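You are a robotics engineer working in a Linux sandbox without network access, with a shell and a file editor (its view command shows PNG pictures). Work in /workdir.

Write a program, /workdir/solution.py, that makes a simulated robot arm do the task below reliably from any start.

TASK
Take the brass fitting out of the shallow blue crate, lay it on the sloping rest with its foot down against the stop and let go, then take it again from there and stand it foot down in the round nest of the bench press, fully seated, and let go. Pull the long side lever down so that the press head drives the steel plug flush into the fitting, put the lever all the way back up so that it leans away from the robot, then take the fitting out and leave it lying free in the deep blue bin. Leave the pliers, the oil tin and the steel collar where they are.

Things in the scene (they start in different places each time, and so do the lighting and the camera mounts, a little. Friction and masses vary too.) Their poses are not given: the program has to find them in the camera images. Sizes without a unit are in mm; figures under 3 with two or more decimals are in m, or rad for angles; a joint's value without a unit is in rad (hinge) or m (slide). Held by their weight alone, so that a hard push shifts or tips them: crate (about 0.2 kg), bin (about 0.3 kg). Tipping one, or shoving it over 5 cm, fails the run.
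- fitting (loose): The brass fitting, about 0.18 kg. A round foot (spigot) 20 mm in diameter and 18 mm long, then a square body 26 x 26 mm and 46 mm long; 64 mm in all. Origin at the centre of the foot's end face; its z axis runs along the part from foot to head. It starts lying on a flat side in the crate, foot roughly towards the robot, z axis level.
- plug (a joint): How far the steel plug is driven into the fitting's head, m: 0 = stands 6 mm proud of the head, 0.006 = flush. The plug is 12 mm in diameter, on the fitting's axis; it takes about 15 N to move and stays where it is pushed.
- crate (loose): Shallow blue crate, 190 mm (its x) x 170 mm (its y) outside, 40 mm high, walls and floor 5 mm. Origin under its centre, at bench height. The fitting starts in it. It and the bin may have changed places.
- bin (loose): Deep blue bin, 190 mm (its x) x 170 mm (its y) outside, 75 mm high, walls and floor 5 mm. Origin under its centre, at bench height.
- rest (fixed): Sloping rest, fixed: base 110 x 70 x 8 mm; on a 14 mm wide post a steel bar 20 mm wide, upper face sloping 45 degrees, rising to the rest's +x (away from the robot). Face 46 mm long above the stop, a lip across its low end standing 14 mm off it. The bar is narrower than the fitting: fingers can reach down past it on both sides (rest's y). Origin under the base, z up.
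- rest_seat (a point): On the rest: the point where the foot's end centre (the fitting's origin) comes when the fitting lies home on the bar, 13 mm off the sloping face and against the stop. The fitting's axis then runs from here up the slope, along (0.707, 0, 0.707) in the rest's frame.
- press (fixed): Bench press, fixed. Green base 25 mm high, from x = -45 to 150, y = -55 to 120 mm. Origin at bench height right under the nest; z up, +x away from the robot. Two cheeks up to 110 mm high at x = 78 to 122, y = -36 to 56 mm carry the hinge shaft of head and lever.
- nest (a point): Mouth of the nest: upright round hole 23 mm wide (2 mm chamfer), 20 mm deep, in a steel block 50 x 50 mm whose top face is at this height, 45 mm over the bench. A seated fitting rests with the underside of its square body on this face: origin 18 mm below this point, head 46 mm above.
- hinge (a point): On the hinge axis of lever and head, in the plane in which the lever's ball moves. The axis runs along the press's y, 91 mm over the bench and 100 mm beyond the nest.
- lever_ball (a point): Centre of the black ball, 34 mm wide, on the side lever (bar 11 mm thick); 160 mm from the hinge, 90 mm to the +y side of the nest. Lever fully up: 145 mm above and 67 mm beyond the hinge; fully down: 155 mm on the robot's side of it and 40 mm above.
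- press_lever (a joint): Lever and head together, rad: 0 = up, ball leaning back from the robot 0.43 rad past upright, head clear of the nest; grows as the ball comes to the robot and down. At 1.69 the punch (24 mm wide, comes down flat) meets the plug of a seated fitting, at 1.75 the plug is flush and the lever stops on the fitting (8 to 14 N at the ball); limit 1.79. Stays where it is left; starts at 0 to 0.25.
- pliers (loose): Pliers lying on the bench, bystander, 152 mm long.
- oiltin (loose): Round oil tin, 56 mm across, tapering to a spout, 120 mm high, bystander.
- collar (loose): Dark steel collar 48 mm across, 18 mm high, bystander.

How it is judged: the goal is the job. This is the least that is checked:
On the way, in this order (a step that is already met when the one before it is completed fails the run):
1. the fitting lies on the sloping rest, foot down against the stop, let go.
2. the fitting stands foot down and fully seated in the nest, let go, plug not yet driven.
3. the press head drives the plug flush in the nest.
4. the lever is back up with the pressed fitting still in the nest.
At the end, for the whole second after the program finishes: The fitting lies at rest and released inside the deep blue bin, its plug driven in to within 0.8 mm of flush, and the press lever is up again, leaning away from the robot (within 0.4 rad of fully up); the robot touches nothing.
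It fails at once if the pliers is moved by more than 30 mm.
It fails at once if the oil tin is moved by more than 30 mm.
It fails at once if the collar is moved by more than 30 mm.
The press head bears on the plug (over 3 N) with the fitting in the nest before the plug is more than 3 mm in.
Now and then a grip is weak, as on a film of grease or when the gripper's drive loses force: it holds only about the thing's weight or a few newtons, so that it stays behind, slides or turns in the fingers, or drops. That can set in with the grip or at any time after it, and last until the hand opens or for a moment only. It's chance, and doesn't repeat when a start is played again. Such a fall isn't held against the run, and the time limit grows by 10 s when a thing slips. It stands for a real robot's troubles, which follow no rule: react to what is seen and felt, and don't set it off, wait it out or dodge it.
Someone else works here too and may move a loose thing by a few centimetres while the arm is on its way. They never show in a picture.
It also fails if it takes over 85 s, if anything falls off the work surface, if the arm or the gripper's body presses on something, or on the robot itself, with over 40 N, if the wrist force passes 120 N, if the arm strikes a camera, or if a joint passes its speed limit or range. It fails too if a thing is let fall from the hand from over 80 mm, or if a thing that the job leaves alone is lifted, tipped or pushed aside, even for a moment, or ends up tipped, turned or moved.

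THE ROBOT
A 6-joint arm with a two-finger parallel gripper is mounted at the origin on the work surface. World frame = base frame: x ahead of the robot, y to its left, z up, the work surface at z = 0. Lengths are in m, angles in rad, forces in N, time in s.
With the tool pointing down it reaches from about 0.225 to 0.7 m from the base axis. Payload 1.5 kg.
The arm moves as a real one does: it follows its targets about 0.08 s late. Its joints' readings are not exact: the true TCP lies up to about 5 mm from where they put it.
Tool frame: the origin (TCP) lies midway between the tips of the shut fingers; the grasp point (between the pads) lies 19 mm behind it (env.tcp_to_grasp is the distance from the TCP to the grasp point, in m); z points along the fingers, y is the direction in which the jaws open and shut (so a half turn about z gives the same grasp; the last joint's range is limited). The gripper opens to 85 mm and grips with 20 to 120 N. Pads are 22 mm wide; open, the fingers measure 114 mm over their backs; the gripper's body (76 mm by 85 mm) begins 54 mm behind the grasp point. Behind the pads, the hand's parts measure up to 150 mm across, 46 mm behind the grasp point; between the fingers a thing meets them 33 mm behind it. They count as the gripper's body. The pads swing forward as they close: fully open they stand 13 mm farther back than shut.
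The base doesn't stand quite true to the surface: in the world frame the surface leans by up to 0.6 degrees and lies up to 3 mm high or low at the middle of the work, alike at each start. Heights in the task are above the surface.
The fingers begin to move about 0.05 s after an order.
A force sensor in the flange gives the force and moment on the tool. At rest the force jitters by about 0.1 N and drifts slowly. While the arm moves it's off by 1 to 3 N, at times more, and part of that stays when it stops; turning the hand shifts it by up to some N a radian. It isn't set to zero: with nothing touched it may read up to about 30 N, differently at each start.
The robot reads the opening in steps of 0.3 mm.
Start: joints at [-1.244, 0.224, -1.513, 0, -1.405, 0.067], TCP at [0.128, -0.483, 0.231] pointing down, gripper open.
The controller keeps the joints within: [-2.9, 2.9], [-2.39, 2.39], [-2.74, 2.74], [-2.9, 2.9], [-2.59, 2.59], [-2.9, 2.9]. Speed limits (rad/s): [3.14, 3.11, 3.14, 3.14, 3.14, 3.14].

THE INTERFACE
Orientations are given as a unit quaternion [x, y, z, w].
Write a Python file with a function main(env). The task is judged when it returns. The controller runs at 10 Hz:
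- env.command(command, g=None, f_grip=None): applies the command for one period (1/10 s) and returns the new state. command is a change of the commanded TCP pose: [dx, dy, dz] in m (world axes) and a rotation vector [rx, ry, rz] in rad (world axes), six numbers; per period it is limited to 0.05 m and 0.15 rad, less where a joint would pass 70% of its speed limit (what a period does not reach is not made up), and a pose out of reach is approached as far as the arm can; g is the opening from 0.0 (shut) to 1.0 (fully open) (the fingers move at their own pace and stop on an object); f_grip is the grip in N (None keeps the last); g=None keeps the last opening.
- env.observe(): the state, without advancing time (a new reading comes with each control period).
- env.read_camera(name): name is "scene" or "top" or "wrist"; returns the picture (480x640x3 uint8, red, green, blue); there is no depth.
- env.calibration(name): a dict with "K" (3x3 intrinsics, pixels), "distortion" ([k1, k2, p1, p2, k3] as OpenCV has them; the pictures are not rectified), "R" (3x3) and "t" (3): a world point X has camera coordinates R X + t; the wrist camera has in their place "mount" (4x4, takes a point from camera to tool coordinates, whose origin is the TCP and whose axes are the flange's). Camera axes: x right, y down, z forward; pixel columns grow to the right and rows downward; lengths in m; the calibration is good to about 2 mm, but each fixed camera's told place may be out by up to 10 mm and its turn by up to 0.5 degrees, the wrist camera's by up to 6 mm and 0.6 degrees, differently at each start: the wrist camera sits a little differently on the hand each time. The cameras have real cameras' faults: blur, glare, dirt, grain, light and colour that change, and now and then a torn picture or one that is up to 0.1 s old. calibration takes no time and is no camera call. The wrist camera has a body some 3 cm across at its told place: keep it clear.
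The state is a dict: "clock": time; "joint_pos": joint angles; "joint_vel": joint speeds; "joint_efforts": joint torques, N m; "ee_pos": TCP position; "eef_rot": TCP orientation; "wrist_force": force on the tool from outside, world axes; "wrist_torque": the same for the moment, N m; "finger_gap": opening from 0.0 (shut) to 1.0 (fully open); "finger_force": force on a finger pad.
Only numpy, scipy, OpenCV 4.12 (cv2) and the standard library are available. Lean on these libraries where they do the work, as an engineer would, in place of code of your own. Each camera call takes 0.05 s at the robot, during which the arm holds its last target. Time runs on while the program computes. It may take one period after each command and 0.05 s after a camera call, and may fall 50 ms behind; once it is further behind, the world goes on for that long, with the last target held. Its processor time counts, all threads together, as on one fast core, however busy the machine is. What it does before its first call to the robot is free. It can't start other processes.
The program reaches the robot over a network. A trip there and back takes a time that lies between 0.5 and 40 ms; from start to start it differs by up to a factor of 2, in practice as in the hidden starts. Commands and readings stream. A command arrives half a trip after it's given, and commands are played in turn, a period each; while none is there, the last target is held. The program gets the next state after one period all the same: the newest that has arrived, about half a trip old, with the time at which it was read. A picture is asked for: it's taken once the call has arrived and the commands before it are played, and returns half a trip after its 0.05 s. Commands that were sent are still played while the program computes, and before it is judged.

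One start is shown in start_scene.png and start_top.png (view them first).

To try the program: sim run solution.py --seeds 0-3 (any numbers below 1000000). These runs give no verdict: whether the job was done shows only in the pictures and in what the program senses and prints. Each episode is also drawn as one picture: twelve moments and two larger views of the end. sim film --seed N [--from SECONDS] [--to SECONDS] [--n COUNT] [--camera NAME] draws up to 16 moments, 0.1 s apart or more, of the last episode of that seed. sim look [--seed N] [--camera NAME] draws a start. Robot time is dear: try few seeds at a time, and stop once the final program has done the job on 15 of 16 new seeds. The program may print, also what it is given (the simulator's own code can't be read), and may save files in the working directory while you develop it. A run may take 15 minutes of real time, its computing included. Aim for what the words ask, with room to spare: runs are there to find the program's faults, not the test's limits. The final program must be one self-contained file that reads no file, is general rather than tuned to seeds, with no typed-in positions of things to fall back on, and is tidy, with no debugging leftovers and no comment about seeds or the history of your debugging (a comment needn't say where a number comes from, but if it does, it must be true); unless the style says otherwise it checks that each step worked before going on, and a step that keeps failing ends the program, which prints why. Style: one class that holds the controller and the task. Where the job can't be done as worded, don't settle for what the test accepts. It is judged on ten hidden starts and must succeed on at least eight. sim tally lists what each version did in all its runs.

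View /workdir/start_scene.png

View /workdir/start_top.png

```bash
cd /workdir; ls -la; sim --help; nproc; python3 -c "import cv2,scipy,numpy;print(cv2.__version__,scipy.__version__,numpy.__version__)"; python3 -c "import matplotlib"
```

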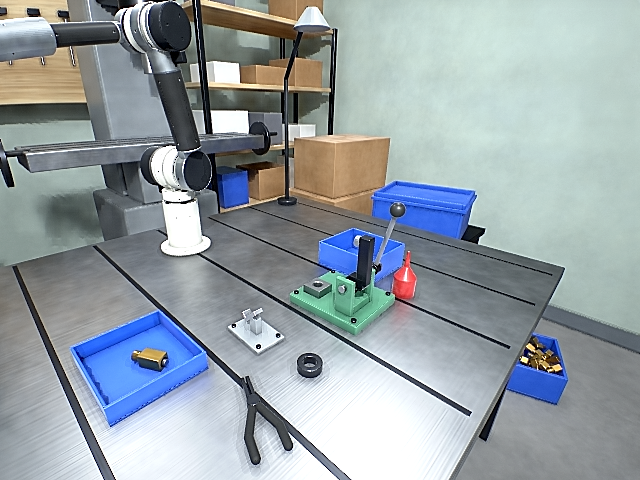

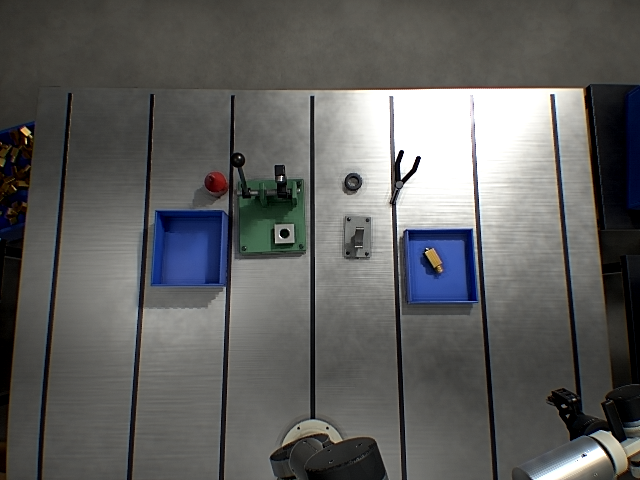

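```text
total 840
drwxr-xr-x  3 agent agent   4096 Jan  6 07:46 .
drwxr-xr-x 23 root  root    4096 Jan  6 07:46 ..
drwxr-xr-x  2 agent agent   4096 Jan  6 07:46 pics
-rw-r--r--  1 agent agent 478344 Jan  1  1970 start_scene.png
-rw-r--r--  1 agent agent 365772 Jan  1  1970 start_top.png
usage: sim [-h] {run,look,film,tally} ...

positional arguments:
  {run,look,film,tally}

options:
  -h, --help            show this help message and exit
4
4.12.0 1.16.1 2.3.5
Traceback (most recent call last):
  File "<string>", line 1, in <module>
    import matplotlib
ModuleNotFoundError: No module named 'matplotlib'
```

```bash
cd /workdir; for c in run look film tally; do sim $c --help; done; ls pics; sim tally
```

```text
usage: sim run [-h] [--seeds SEEDS] [--film] program

positional arguments:
  program

options:
  -h, --help     show this help message and exit
  --seeds SEEDS
  --film
usage: sim look [-h] [--seed SEED] [--camera CAMERA]

options:
  -h, --help       show this help message and exit
  --seed SEED
  --camera CAMERA
usage: sim film [-h] [--seed SEED] [--from START] [--to STOP] [--n N]
                [--camera CAMERA]

options:
  -h, --help       show this help message and exit
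  --seed SEED
  --from START
  --to STOP
  --n N
  --camera CAMERA
usage: sim tally [-h] [program]

positional arguments:
  program

options:
  -h, --help  show this help message and exit
no runs yet
```

```bash
cd /workdir; for s in 1 2 3 4 5 6; do sim look --seed $s --camera top; done; sim look --seed 1 --camera wrist; sim look --seed 1 --camera scene; ls pics
```

```text
picture: /workdir/pics/look_1.png
picture: /workdir/pics/look_2.png
picture: /workdir/pics/look_3.png
picture: /workdir/pics/look_4.png
picture: /workdir/pics/look_5.png
picture: /workdir/pics/look_6.png
picture: /workdir/pics/look_7.png
picture: /workdir/pics/look_8.png
look_1.png
look_2.png
look_3.png
look_4.png
look_5.png
look_6.png
look_7.png
look_8.png
```

```bash
cd /workdir; python3 -c "
import cv2,numpy as np
I=[cv2.imread(f'pics/look_{i}.png') for i in range(1,9)]
print([i.shape for i in I])
cv2.imwrite('m.png',np.vstack([np.hstack(I[i:i+2]) for i in (0,2,4,6)]))"
```

View /workdir/m.png

```text
[(480, 640, 3), (480, 640, 3), (480, 640, 3), (480, 640, 3), (480, 640, 3), (480, 640, 3), (480, 640, 3), (480, 640, 3)]
```

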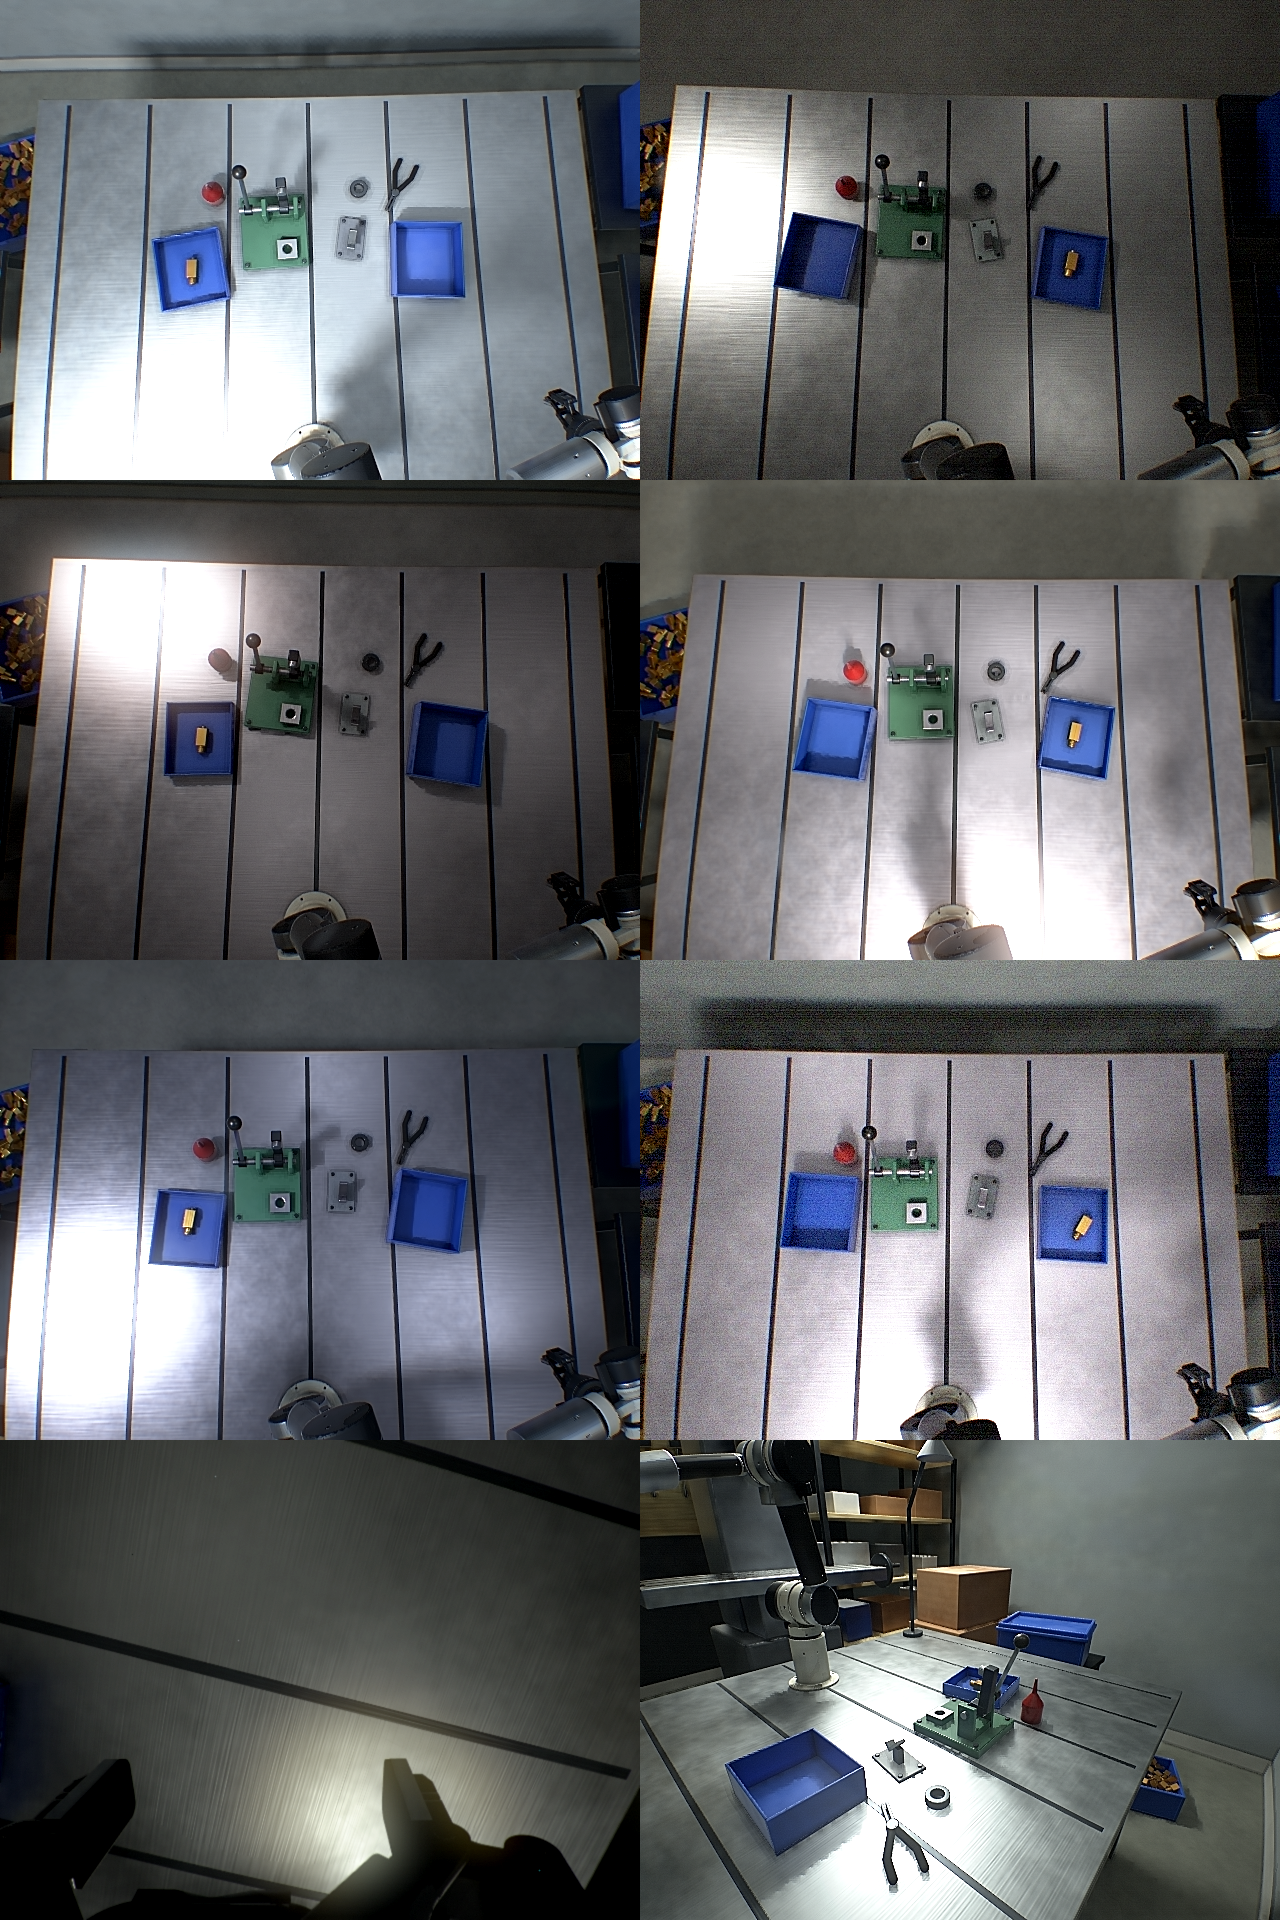

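```bash
cd /workdir; mkdir -p dev; cat > dev/p0.py <<'E'
import numpy as np
def main(env):
    np.set_printoptions(precision=4,suppress=True)
    for n in ("top","scene","wrist"): print(n, env.calibration(n))
    print(env.observe(), env.tcp_to_grasp)
    print([a for a in dir(env) if not a.startswith('_')])
E
sim run dev/p0.py --seeds 1
```

```text
seed 1: ran (1.3 s)
  peaks (forces smoothed over 0.04 s; joint_speed as a share of its limit): {'wrist_N': 0.02, 'joint_speed': 0.0}
  printed:
    top {'K': array([[485. ,   0. , 310.5],
           [  0. , 485. , 219. ],
           [  0. ,   0. ,   1. ]]), 'distortion': array([ 0.16, -0.22,  0.  ,  0.  ,  0.  ]), 'R': array([[-0.0198, -0.9997, -0.0145],
           [-0.9847,  0.022 , -0.1729],
           [ 0.1732,  0.0108, -0.9848]]), 't': array([0.0242, 0.5774, 1.2167])}
    scene {'K': array([[325.38,   0.  , 300.79],
           [  0.  , 324.04, 246.64],
           [  0.  ,   0.  ,   1.  ]]), 'distortion': array([ 0.023, -0.038,  0.   ,  0.   ,  0.   ]), 'R': array([[ 0.7533,  0.6576,  0.011 ],
           [ 0.2793, -0.3047, -0.9106],
           [-0.5954,  0.689 , -0.4132]]), 't': array([-0.4284, -0.023 ,  1.1038])}
    wrist {'K': array([[428.24,   0.  , 319.5 ],
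           [  0.  , 428.8 , 239.5 ],
           [  0.  ,   0.  ,   1.  ]]), 'distortion': array([-0.091,  0.055,  0.   ,  0.   ,  0.   ]), 'mount': array([[-0.0004, -0.9593, -0.2825,  0.072 ],
           [ 1.    , -0.0006,  0.0008,  0.0176],
           [-0.0009, -0.2825,  0.9593, -0.143 ],
           [ 0.    ,  0.    ,  0.    ,  1.    ]])}
    {'clock': 0.0, 'joint_pos': array([-1.2444,  0.2244, -1.5139,  0.0001, -1.4046,  0.0666]), 'joint_vel': array([-0.0006,  0.0005, -0.0023,  0.0002,  0.0026,  0.0024]), 'joint_efforts': array([  0.0309, -25.1138,  17.0325,  -0.5833,   0.0211,   0.0073]), 'ee_pos': array([ 0.1284, -0.483 ,  0.2307]), 'eef_rot': array([ 0.7927, -0.6096, -0.0005, -0.0004]), 'wrist_force': array([  2.2423, -14.523 ,  -6.5582]), 'wrist_torque': array([ 0.0409, -0.0106,  0.0469]), 'finger_force': 0.0, 'finger_gap': 0.9991100702576113} 0.0187
    ['IKError', 'calibration', 'command', 'observe', 'read_camera', 'tcp_to_grasp']
1 run
```

```bash
cd /workdir; cat > dev/a.py <<'E'
import numpy as np,cv2
K=np.array([[485. ,0,310.5],[0,485,219],[0,0,1]]);D=np.array([.16,-.22,0,0,0])
R=np.array([[-0.0198, -0.9997, -0.0145],[-0.9847,  0.022 , -0.1729],[ 0.1732,  0.0108, -0.9848]]);t=np.array([0.0242, 0.5774, 1.2167])
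C=-R.T@t;print(C)
for n,u,v,z in [('nest',287,248,.045),('rest',351,238,0),('fit',192,270,.02),('bin',428,260,.07),('ball',239,173,.236),('oil',212,193,.03),('collar',359,187,.01)]:
    p=cv2.undistortPoints(np.array([[[u,v]]],float),K,D)[0,0];d=R.T@np.r_[p,1];print(n,(C+d*(z-C[2])/d[2]).round(3))
I=cv2.imread('pics/look_1.png');J=cv2.imread('pics/look_8.png')
cv2.imwrite('m.png',np.vstack([cv2.resize(I[140:320,140:480],None,fx=4,fy=4,interpolation=cv2.INTER_CUBIC),cv2.resize(cv2.imread('start_scene.png')[190:390,110:450],None,fx=4,fy=4,interpolation=cv2.INTER_CUBIC)]))
E
python3 dev/a.py
```

View /workdir/m.png

```text
[ 0.3583125  -0.00165042  1.29838952]
nest [0.504 0.075 0.045]
rest [ 0.532 -0.095  0.   ]
fit [0.455 0.324 0.02 ]
bin [ 0.464 -0.28   0.07 ]
ball [0.654 0.169 0.236]
oil [0.658 0.274 0.03 ]
collar [ 0.67  -0.121  0.01 ]
```

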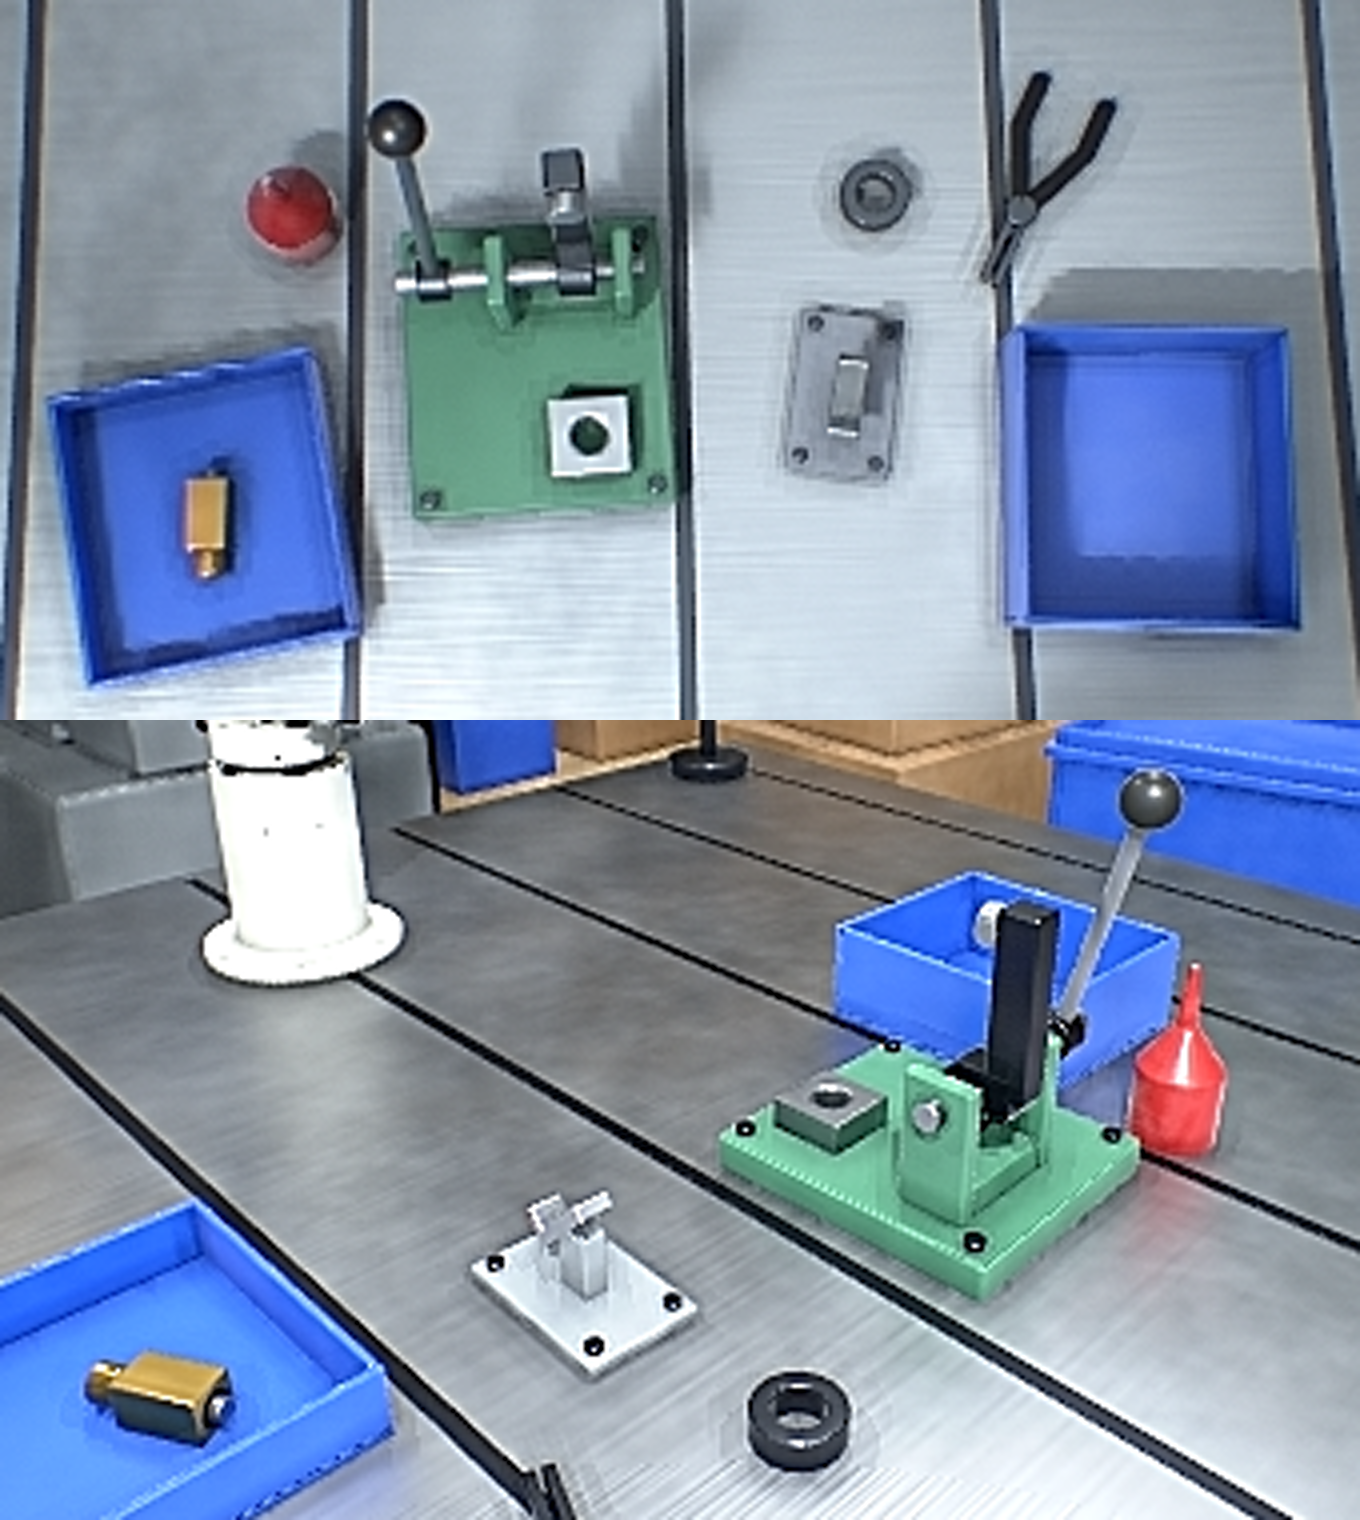

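```bash
cd /workdir; mkdir -p data; cat > dev/p1.py <<'E'
import numpy as np,pickle
from scipy.spatial.transform import Rotation as Ro
def tool(yaw,tilt,roll=0):
    return Ro.from_euler('z',yaw,degrees=True)*Ro.from_euler('y',-tilt,degrees=True)*Ro.from_euler('x',180+roll,degrees=True)
def main(env):
    s=env.observe(); P=s['ee_pos'].copy(); R=Ro.from_quat(s['eef_rot'])
    log=[];shots=[]
    def step(p,r,g=None):
        nonlocal P,R
        s=env.command(np.r_[p-P,(r*R.inv()).as_rotvec()],g);P=p;R=r;log.append((s,P.copy(),R.as_quat()));return s
    def move(p,r,g=None):
        p=np.array(p,float);p0=P.copy();r0=R;w=(r*r0.inv()).as_rotvec()
        n=int(max(np.linalg.norm(p-p0)/.025,np.linalg.norm(w)/.07,3))+1
        for i in range(1,n+1):
            u=i/n;u=u*u*(3-2*u);step(p0+(p-p0)*u,Ro.from_rotvec(w*u)*r0,g)
        for i in range(4): step(P,R)
    def shot(n,cam='wrist'):
        im=env.read_camera(cam);shots.append((n,cam,im,env.observe()))
    shot('t','top');shot('s','scene');shot('w0')
    move([.42,-.12,.2],tool(0,0));shot('resthi')
    move([.50,-.095,.11],tool(0,0));shot('rest0')
    move([.51,-.095,.10],tool(0,25));shot('rest25')
    move([.50,-.095,.10],tool(0,42));shot('rest45')
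    move([.50,-.095,.11],tool(0,0,35));shot('restL')
    move([.50,-.095,.11],tool(0,0,-35));shot('restR')
    move([.47,-.11,.11],tool(60,10));shot('restY')
    move([.44,-.095,.2],tool(0,10),0.3);shot('g03')
    move([.44,.075,.2],tool(0,10),0.0);shot('g0')
    move([.48,.075,.13],tool(0,25),1);shot('nest25')
    move([.48,.075,.12],tool(0,42));shot('nest45')
    move([.44,.165,.3],tool(0,25));shot('lev0')
    move([.61,.165,.3],tool(0,25));shot('lev1')
    move([.42,.2,.3],tool(0,0))
    move([.42,.32,.16],tool(0,0));shot('fit0')
    move([.45,.32,.09],tool(0,-15));shot('fit1');shot('t','top');shot('s','scene')
    pickle.dump((log,shots,{n:env.calibration(n) for n in('top','scene','wrist')}),open('data/p1.pkl','wb'))
    print(log[-1][0]['clock'])
E
sim run dev/p1.py --seeds 1; python3 -c "
import pickle,cv2,numpy as np
np.set_printoptions(precision=3,suppress=True,linewidth=150)
log,sh,cal=pickle.load(open('data/p1.pkl','rb'))
W=[s for s in sh if s[1]=='wrist']
for s in W: print(s[0],s[3]['clock'],s[3]['joint_pos'],s[3]['ee_pos'],s[3]['wrist_force'],s[3]['finger_gap'])
I=[s[2][...,::-1] for s in W]
cv2.imwrite('m.png',np.vstack([np.hstack(I[i:i+3]) for i in (1,4,7)]))
cv2.imwrite('m2.png',np.vstack([np.hstack(I[i:i+3]) for i in (10,13)]))
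"
```

View /workdir/m.png

View /workdir/m2.png

```text
seed 1: ran (24.31 s)
  peaks (forces smoothed over 0.04 s; joint_speed as a share of its limit): {'wrist_N': 2.06, 'joint_speed': 0.69}
  printed:
    22.8
seed 1 drawn, picture: /workdir/pics/film_2_1.png
1 run
w0 0.1833 [-1.244  0.224 -1.514  0.    -1.405  0.067] [ 0.128 -0.483  0.231] [  2.33  -14.434  -6.476] 0.9991100702576113
resthi 2.55 [-0.202  0.067 -1.763  0.    -1.31  -0.203] [ 0.42  -0.12   0.201] [ 3.197 -8.829 -6.842] 0.9991100702576113
rest0 3.5167 [-0.123  0.348 -1.657  0.    -1.136 -0.123] [ 0.5   -0.096  0.11 ] [ 3.523 -8.557 -6.723] 0.9991100702576113
rest25 4.6833 [-0.161  0.1   -2.044  0.127 -0.564 -0.255] [ 0.511 -0.095  0.102] [ 2.03  -8.442 -5.075] 0.9991100702576113
rest45 5.6417 [-0.242 -0.012 -2.256  0.712 -0.247 -0.879] [ 0.499 -0.095  0.099] [ 0.659 -8.575 -4.771] 0.9991100702576113
restL 7.5083 [-0.449  0.573 -1.427  0.545 -1.462 -0.602] [ 0.501 -0.095  0.111] [  3.231 -11.374  -5.766] 0.9991100702576113
restR 9.775 [ 0.208  0.42  -1.768 -0.646 -1.187  0.531] [ 0.501 -0.095  0.111] [ 3.91  -7.072 -7.462] 0.9991100702576113
restY 12.0417 [-0.265  0.256 -1.765  0.183 -1.086 -1.396] [ 0.47 -0.11  0.11] [ 0.347 -6.864 -6.136] 0.9991100702576113
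g03 14.0083 [-0.158 -0.029 -1.868  0.032 -1.137 -0.169] [ 0.441 -0.095  0.201] [ 3.661 -8.813 -6.511] 0.3009367681498829
g0 15.175 [ 0.276 -0.044 -1.891 -0.048 -1.134  0.29 ] [0.439 0.076 0.2  ] [ 2.756 -9.265 -5.794] 0.0
nest25 16.0417 [ 0.298 -0.036 -2.135 -0.205 -0.636  0.439] [0.482 0.075 0.132] [ 1.185 -9.054 -5.231] 0.9991100702576113
nest45 17.0083 [ 0.309 -0.136 -2.448 -0.941 -0.251  1.164] [0.481 0.073 0.12 ] [ 0.303 -8.856 -4.569] 0.9991100702576113
lev0 18.3667 [ 0.564 -0.191 -1.853 -0.243 -1.14   0.631] [0.442 0.162 0.302] [ 2.647 -9.443 -4.463] 0.9991100702576113
lev1 19.5333 [ 0.389  0.256 -1.387 -0.173 -1.124  0.435] [0.612 0.164 0.302] [ 2.293 -9.213 -5.352] 0.9991100702576113
fit0 22.0 [ 0.702  0.365 -1.503  0.014 -1.298  0.698] [0.421 0.318 0.162] [ 3.708 -9.18  -6.727] 0.9991100702576113
fit1 22.8667 [ 0.588  0.69  -1.22   0.154 -1.473  0.554] [0.453 0.319 0.093] [ 5.067 -8.712 -7.956] 0.9991100702576113
```

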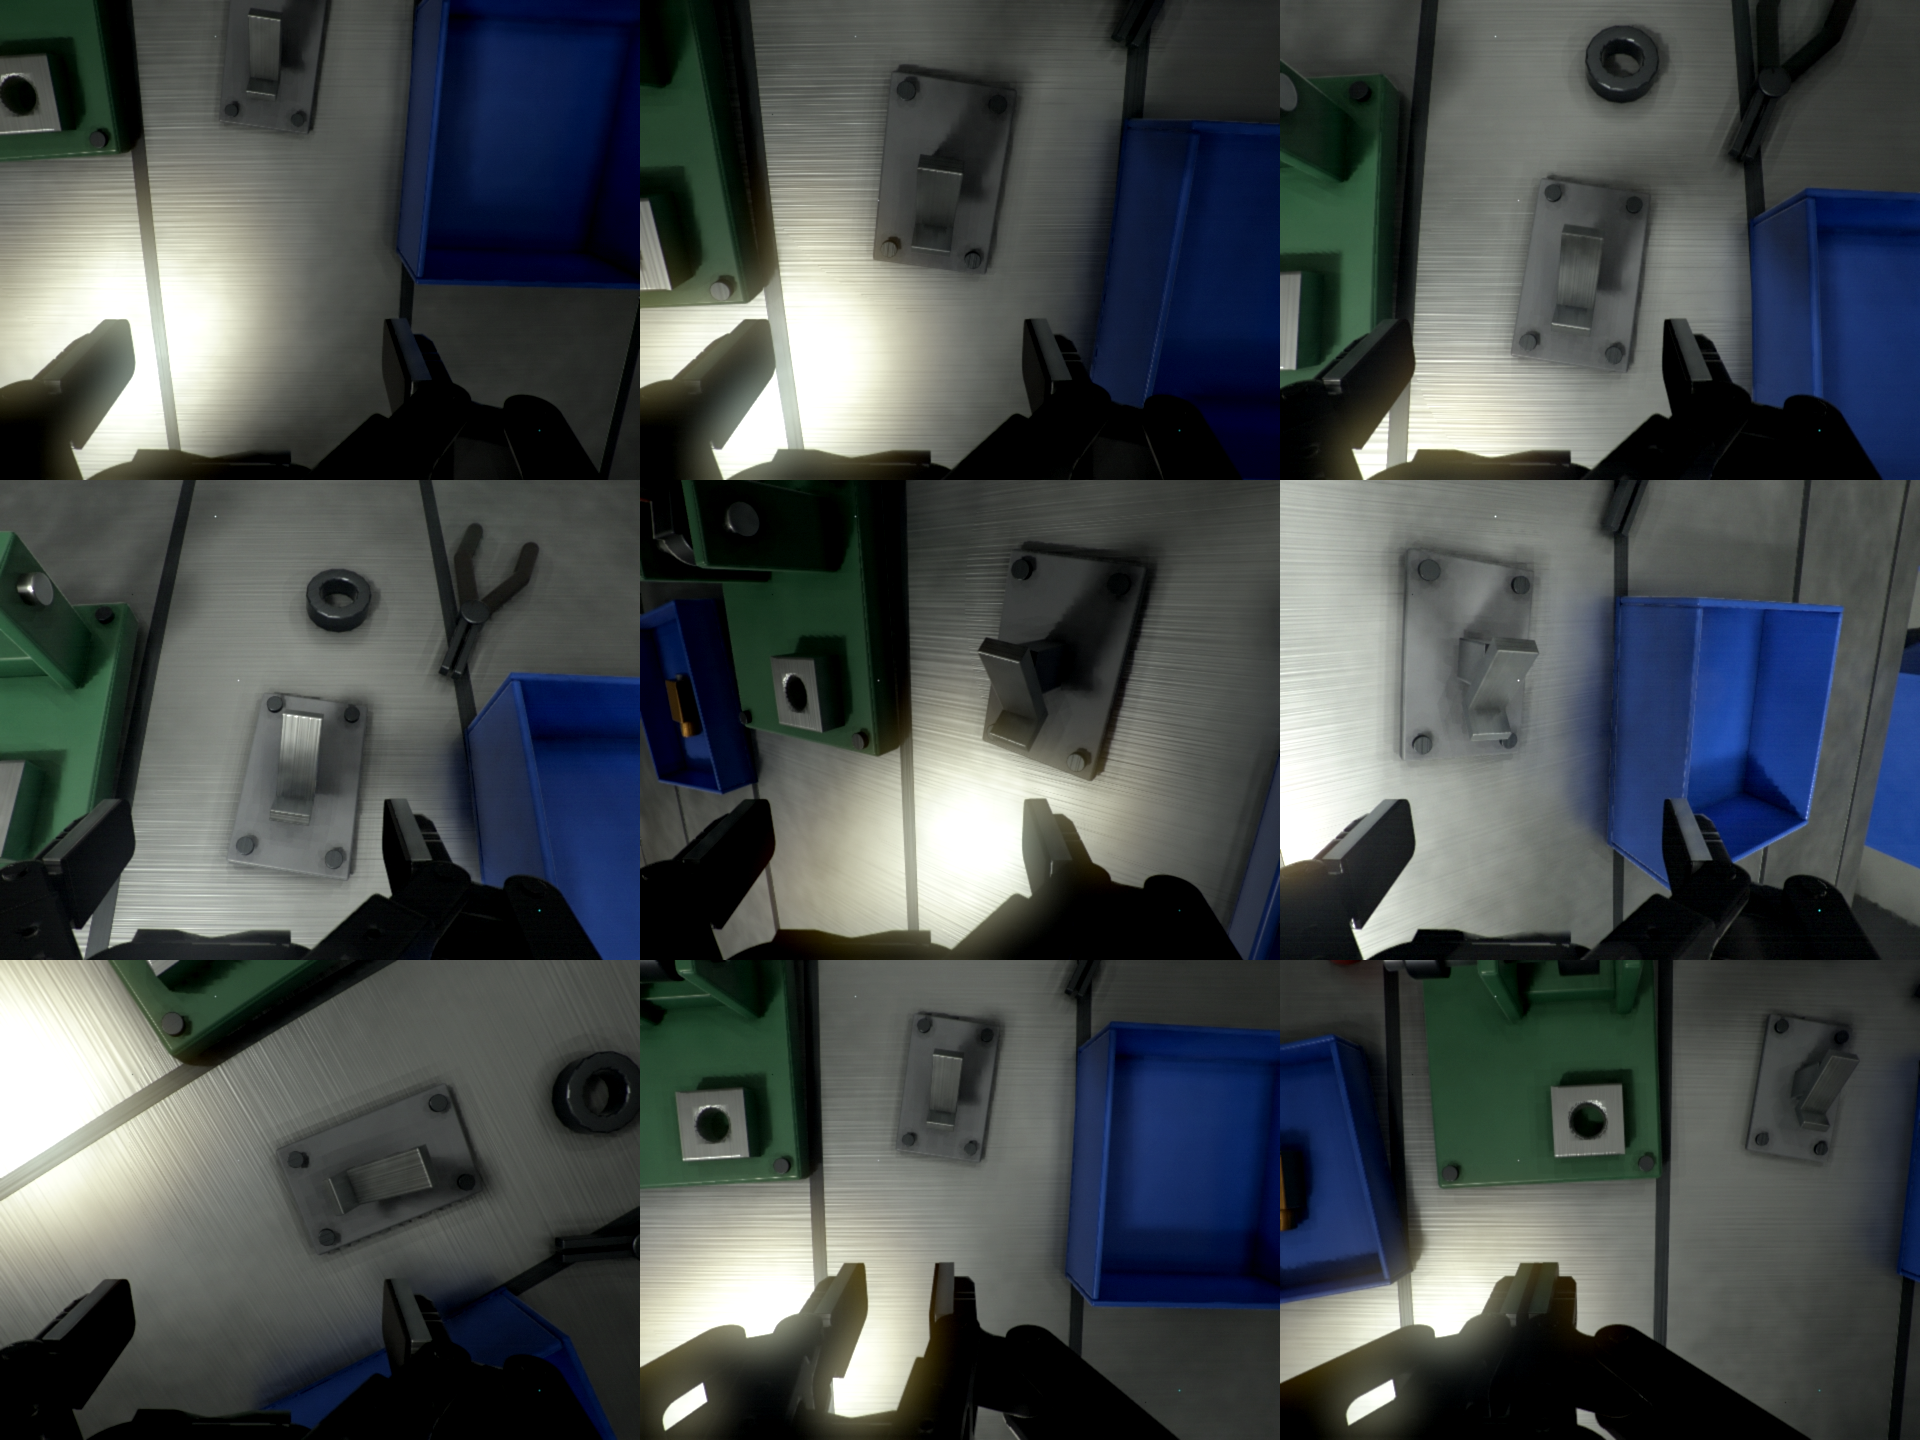

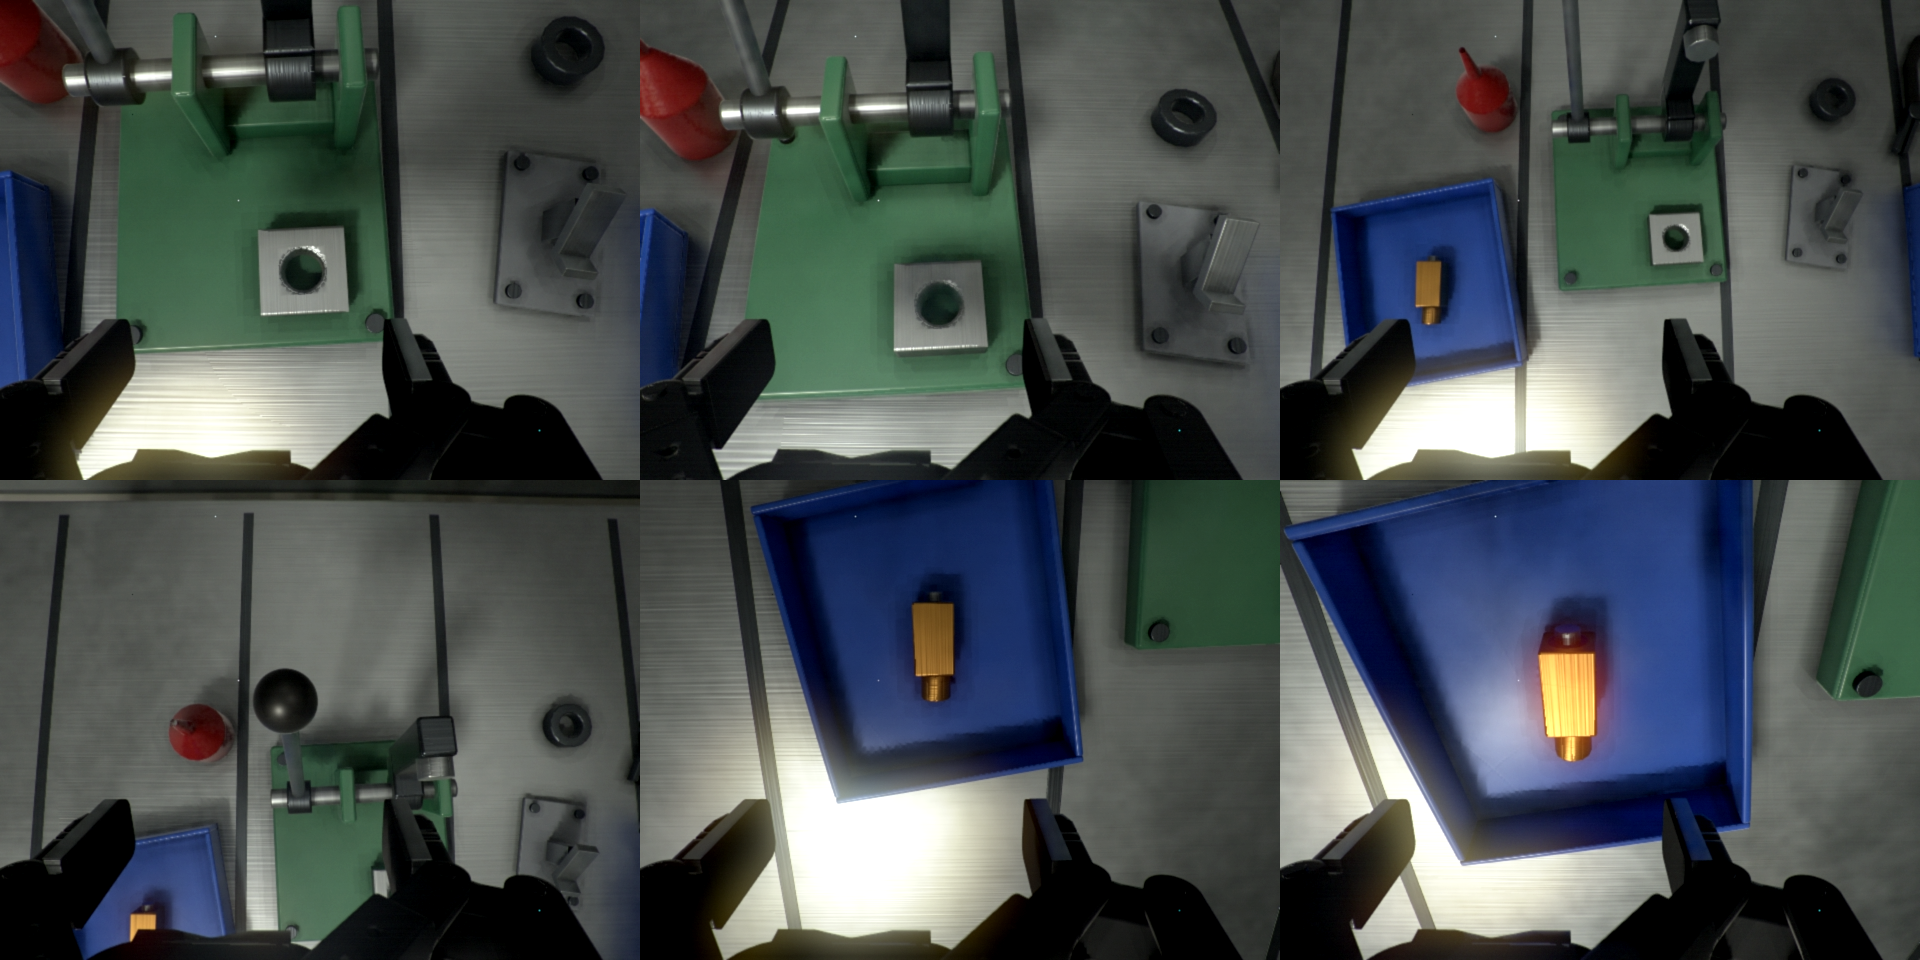

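```bash
cd /workdir; cat > dev/kin.py <<'E'
import pickle,numpy as np
from scipy.spatial.transform import Rotation as Ro
from scipy.optimize import least_squares
np.set_printoptions(precision=4,suppress=True,linewidth=170)
log,sh,cal=pickle.load(open('data/p1.pkl','rb'))
Q=np.array([l[0]['joint_pos'] for l in log]);P=np.array([l[0]['ee_pos'] for l in log]);R=Ro.from_quat([l[0]['eef_rot'] for l in log])
ax=np.array([[0,0,1],[0,1,0],[0,-1,0],[0,0,1],[0,-1,0],[0,0,1.]])
def fk(x,Q,ax):
    r=Ro.identity(len(Q));p=np.zeros((len(Q),3))
    for i in range(6):
        r=r*Ro.from_rotvec(Q[:,i:i+1]*ax[i]);p=p+r.apply(x[3*i:3*i+3])
    return p,r
import itertools
best=[]
for s in itertools.product([1,-1],repeat=2):
    a=ax.copy();a[3]*=s[0];a[5]*=s[1]
    p,r=fk(np.zeros(18),Q,a);d=(r.inv()*R);best.append(((d*d[0].inv()).magnitude().max(),s,d[0].as_rotvec()))
    print(best[-1])
s=min(best,key=lambda b:b[0])[1];ax[3]*=s[0];ax[5]*=s[1]
o=least_squares(lambda x:np.r_[(fk(x,Q,ax)[0]-P).ravel(),1e-4*x],np.zeros(18));print(o.x.reshape(6,3),np.abs(o.fun).max())
for l in log[:60]: print(round(l[0]['clock'],3),(l[0]['ee_pos']-l[1])*1e3,(Ro.from_quat(l[0]['eef_rot'])*Ro.from_quat(l[2]).inv()).as_rotvec()*1e3,l[0]['wrist_force'],l[0]['wrist_torque'])
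E
python3 dev/kin.py
```

```text
(np.float64(6.684399028309171e-16), (1, 1), array([ 0.    , -0.    ,  3.1416]))
(np.float64(2.924699068969343), (1, -1), array([-0.    ,  0.    , -3.0084]))
(np.float64(1.8825624329001267), (-1, 1), array([-0.    , -0.0003, -3.1416]))
(np.float64(2.7579977296237193), (-1, -1), array([ 0.    , -0.0003, -3.0084]))
[[ 0.      0.0042  0.2616]
 [-0.      0.0042  0.3573]
 [-0.      0.0042  0.2127]
 [ 0.     -0.023   0.2127]
 [-0.     -0.0229  0.1542]
 [ 0.      0.      0.1542]] 3.573499988137744e-05
0.283 [-2.3247 -2.9007  0.3613] [ -0.2056  -0.0524 -10.4645] [  2.0574 -14.6719  -6.9291] [0.0267 0.015  0.0452]
0.383 [-6.438  -9.1834  2.698 ] [ -2.7201  -0.9277 -28.2935] [  1.3755 -15.8364  -6.7014] [-0.0233  0.0264  0.0415]
0.483 [ -9.6581 -12.6603   2.5827] [ -1.7572  -0.6338 -42.2755] [  2.2648 -14.4323  -6.1762] [-0.0042  0.0264  0.0385]
0.583 [-12.1909 -15.2394   2.3078] [ -0.5595  -0.1865 -53.9272] [  2.3725 -13.2771  -6.3186] [0.0136 0.0185 0.0283]
0.683 [-14.39   -18.2044   2.7355] [ -0.7982  -0.3328 -64.6006] [  2.365  -13.9001  -7.5035] [0.0143 0.0318 0.0069]
0.783 [-16.2874 -20.6645   3.0549] [ -0.909   -0.4507 -73.599 ] [  2.57   -13.9443  -7.2882] [ 0.0164  0.0234 -0.0039]
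0.883 [-17.8025 -22.5602   3.2969] [ -0.9781  -0.5668 -80.6733] [  2.3935 -13.6391  -6.7459] [ 0.0232  0.0335 -0.016 ]
0.983 [-18.8828 -23.9393   3.5285] [ -1.1474  -0.7989 -85.7365] [  3.5653 -13.6985  -6.4769] [ 0.0183  0.035  -0.0306]
1.083 [-19.5327 -24.7842   3.727 ] [ -1.3183  -1.1256 -88.7609] [  2.4379 -12.6739  -5.8594] [ 0.0226  0.0443 -0.0478]
1.183 [-19.7459 -25.0884   3.8787] [ -1.4628  -1.5106 -89.7094] [  2.3157 -12.4068  -7.0285] [ 0.0327  0.0448 -0.0657]
1.283 [-19.5103 -24.8435   3.9866] [ -1.5372  -1.9383 -88.5749] [  4.1423 -11.2086  -5.9747] [ 0.0194  0.0563 -0.0746]
1.383 [-18.8303 -24.0276   4.0271] [ -1.502   -2.3338 -85.3994] [  5.0966 -10.5345  -5.8725] [ 0.0241  0.0493 -0.0866]
1.483 [-17.7403 -22.6226   5.4037] [ -3.0431  -5.8515 -80.2383] [  4.8816 -10.5961  -5.1946] [ 0.0181  0.0384 -0.0985]
1.583 [-18.3037 -19.6388   4.203 ] [ -1.527   -3.6788 -73.1033] [ 3.4337 -9.2603 -7.769 ] [ 0.0278  0.0753 -0.1139]
1.683 [-17.367  -16.8869   3.0182] [ -0.4143  -1.3453 -64.1257] [ 3.4656 -9.8446 -6.7304] [ 0.0349  0.063  -0.1173]
1.783 [-14.7959 -14.0617   2.9161] [ -0.3992  -1.682  -53.2817] [ 3.2541 -8.9654 -6.1538] [ 0.025   0.0576 -0.1126]
1.883 [-11.9466 -10.5734   2.6111] [ -0.2746  -1.5627 -40.5055] [ 3.5611 -8.4595 -5.3802] [ 0.0161  0.0615 -0.1286]
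1.983 [-8.6429 -6.5115  2.183 ] [ -0.1648  -1.3486 -25.783 ] [ 3.6524 -8.7952 -6.1749] [ 0.0217  0.0598 -0.122 ]
2.083 [-4.0051 -2.1648  1.6462] [-0.2248 -1.7502 -9.2193] [ 4.482  -8.0862 -6.8677] [ 0.0343  0.0626 -0.1299]
2.183 [-1.1625  0.0719  0.9778] [-0.1287 -1.2225 -0.1163] [ 3.5348 -8.5507 -7.2619] [ 0.0056  0.0804 -0.1371]
2.283 [-0.7897  0.0471  0.7067] [-0.0538 -0.8254  0.3683] [ 3.6884 -8.9399 -6.7973] [-0.0103  0.093  -0.1302]
2.383 [-0.4989 -0.0136  0.7285] [-0.1149 -1.1136  0.4227] [ 3.564  -9.0343 -6.9046] [-0.0065  0.1008 -0.1233]
2.483 [-0.2444 -0.0662  0.7003] [-0.1375 -1.2272  0.4282] [ 3.1918 -8.552  -7.1305] [-0.0047  0.0913 -0.1199]
2.65 [-6.7672 -2.6876  8.9048] [-0.4925 -2.8185  1.2379] [ 2.4262 -8.7724 -5.0104] [-0.0298  0.1561 -0.1348]
2.75 [-16.0195  -6.476   21.3807] [-1.2028 -6.6077 -0.7979] [ 2.5181 -9.6858 -3.8868] [-0.0366  0.1743 -0.1239]
2.85 [-19.5919  -7.8219  25.8083] [-1.0807 -6.8693 -0.5454] [ 3.7563 -9.3198 -5.3862] [-0.0221  0.1045 -0.1271]
2.95 [-16.9932  -6.6228  20.8693] [-0.3715 -3.2592  0.5448] [ 2.705  -9.2869 -6.4325] [ 0.0005  0.0506 -0.1307]
3.05 [-7.8922 -3.2185  7.7781] [0.2771 1.1184 1.7721] [ 4.8558 -9.4329 -8.287 ] [ 0.0121 -0.0034 -0.1295]
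3.15 [-0.9881 -0.6282 -2.0041] [0.6424 4.1666 1.7783] [ 4.9285 -8.3042 -7.284 ] [ 0.006   0.0148 -0.114 ]
3.25 [-0.5846 -0.4616 -2.2707] [0.5905 3.994  0.7844] [ 4.4041 -8.5797 -6.1823] [-0.011   0.0668 -0.1265]
3.35 [-0.351  -0.4901 -1.4654] [0.4027 2.4217 0.3035] [ 3.379  -9.3453 -6.2994] [-0.0156  0.0827 -0.1287]
3.45 [-0.0295 -0.5298 -0.3677] [0.1384 0.2921 0.0379] [ 3.3894 -8.2986 -6.3548] [-0.0122  0.0814 -0.1323]
3.617 [ 1.3728 -0.7824  1.7867] [-0.9494 15.7876 -0.1592] [ 4.2479 -8.8612 -7.2418] [-0.0142  0.0818 -0.1123]
3.717 [ 3.5168 -0.5907  3.7862] [-3.3551 42.8232  1.1887] [ 3.8715 -9.0404 -6.422 ] [-0.0099  0.0748 -0.1244]
3.817 [2.8888 1.4407 3.7728] [-2.5854 64.9043  4.8416] [ 4.2142 -8.6147 -6.5185] [ 0.0169  0.1516 -0.1247]
3.917 [2.297  2.0896 4.2372] [-2.3433 72.6437  6.2529] [ 2.4126 -8.4691 -5.8501] [ 0.0061  0.2099 -0.1368]
4.017 [2.0198 2.3262 4.6499] [-2.116  66.763   6.7126] [ 2.0631 -8.6324 -5.4714] [ 0.0288  0.2778 -0.1278]
4.117 [1.8591 2.4165 4.5277] [-1.8916 48.2878  6.454 ] [ 2.4905 -8.9667 -4.6563] [ 0.0376  0.3421 -0.1433]
4.217 [1.9103 2.3563 3.8329] [-1.5785 17.2122  5.2487] [ 1.5022 -9.4268 -5.1761] [ 0.0416  0.3872 -0.1323]
4.317 [2.361  2.1706 3.4002] [-1.6302 -4.3739  4.9362] [ 1.8462 -8.7265 -4.6932] [ 0.0487  0.3692 -0.1292]
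4.417 [2.4285 1.4802 3.3346] [-1.6443 -6.1002  4.2513] [ 1.8079 -8.7844 -4.6634] [ 0.0371  0.366  -0.1291]
4.517 [2.3451 0.7026 3.348 ] [-1.4084 -6.4299  2.7049] [ 2.0271 -8.7718 -5.0097] [ 0.0497  0.3617 -0.1335]
4.617 [1.7815 0.1543 2.9026] [-1.0991 -5.6868  1.4268] [ 1.874  -8.8362 -4.8996] [ 0.0411  0.3613 -0.1313]
4.783 [ 2.2292 -0.2177  1.3526] [-0.9576 21.1204  1.7149] [ 2.5953 -8.6623 -4.7859] [ 0.0428  0.327  -0.1265]
4.883 [ 3.3671  0.1307 -1.1118] [-0.1859 60.7605  3.9954] [ 2.7737 -9.2011 -4.5158] [ 0.0419  0.3392 -0.1411]
4.983 [ 3.1743  0.9402 -1.8121] [ 0.2497 75.9979  7.5724] [  1.1512 -10.0178  -3.8359] [ 0.0675  0.4075 -0.1336]
5.083 [ 1.3668  1.4701 -2.0417] [ 0.8368 68.3308  8.136 ] [ 0.2695 -8.152  -4.7041] [ 0.0634  0.4999 -0.1256]
5.183 [-0.2623  1.2216 -1.9458] [ 4.6069 40.0147  2.0949] [ 0.439  -8.5834 -4.0985] [ 0.0752  0.5321 -0.1252]
5.283 [-0.8953  0.2272 -1.6061] [ 6.8015 13.0694 -3.9826] [ 0.3667 -8.4748 -5.1836] [ 0.0755  0.5293 -0.1173]
5.383 [-0.7736 -0.194  -1.4472] [ 1.9675 10.7845  0.1441] [ 0.7757 -8.5749 -4.1298] [ 0.0741  0.4959 -0.1269]
5.483 [-0.7542 -0.1275 -1.4417] [ 1.6887 10.6403  0.65  ] [ 0.7536 -8.2314 -4.5955] [ 0.0848  0.4974 -0.1251]
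5.583 [-0.6722 -0.1223 -1.1933] [ 1.6798 10.1216  0.5951] [ 0.4579 -8.4922 -4.2962] [ 0.0756  0.5058 -0.1241]
5.742 [-0.4793 -0.1673 -0.7105] [-6.1527 -1.4342 -3.707 ] [ 0.2859 -8.2368 -4.575 ] [ 0.0915  0.4914 -0.119 ]
5.842 [-1.1325  0.9417 -0.4369] [-17.3024 -18.6933  -9.1192] [ 0.5267 -8.7455 -4.9552] [ 0.0942  0.5385 -0.12  ]
5.942 [0.0296 1.1675 1.812 ] [-30.0084 -37.278  -11.793 ] [-0.0022 -8.654  -4.8815] [ 0.065   0.49   -0.1284]
6.042 [0.5424 1.305  2.2702] [-39.3868 -49.6932 -14.4987] [ 0.8444 -9.4834 -4.601 ] [ 0.023   0.4932 -0.1417]
6.142 [0.871  1.3415 2.4077] [-46.3109 -58.6946 -16.8952] [ 0.6178 -8.7831 -4.9732] [-0.0165  0.453  -0.1435]
6.242 [1.2631 1.2804 2.6464] [-51.0879 -65.1309 -18.6359] [ 0.9336 -8.9925 -4.3281] [-0.0634  0.4085 -0.1446]
6.342 [1.6151 1.1991 2.8208] [-53.6027 -68.7064 -19.5373] [ 0.666  -9.7079 -5.5252] [-0.1211  0.364  -0.1635]
6.442 [1.9026 1.1292 2.8811] [-53.8027 -69.3611 -19.5402] [ 2.4668 -9.625  -5.0991] [-0.1722  0.3289 -0.1562]
```

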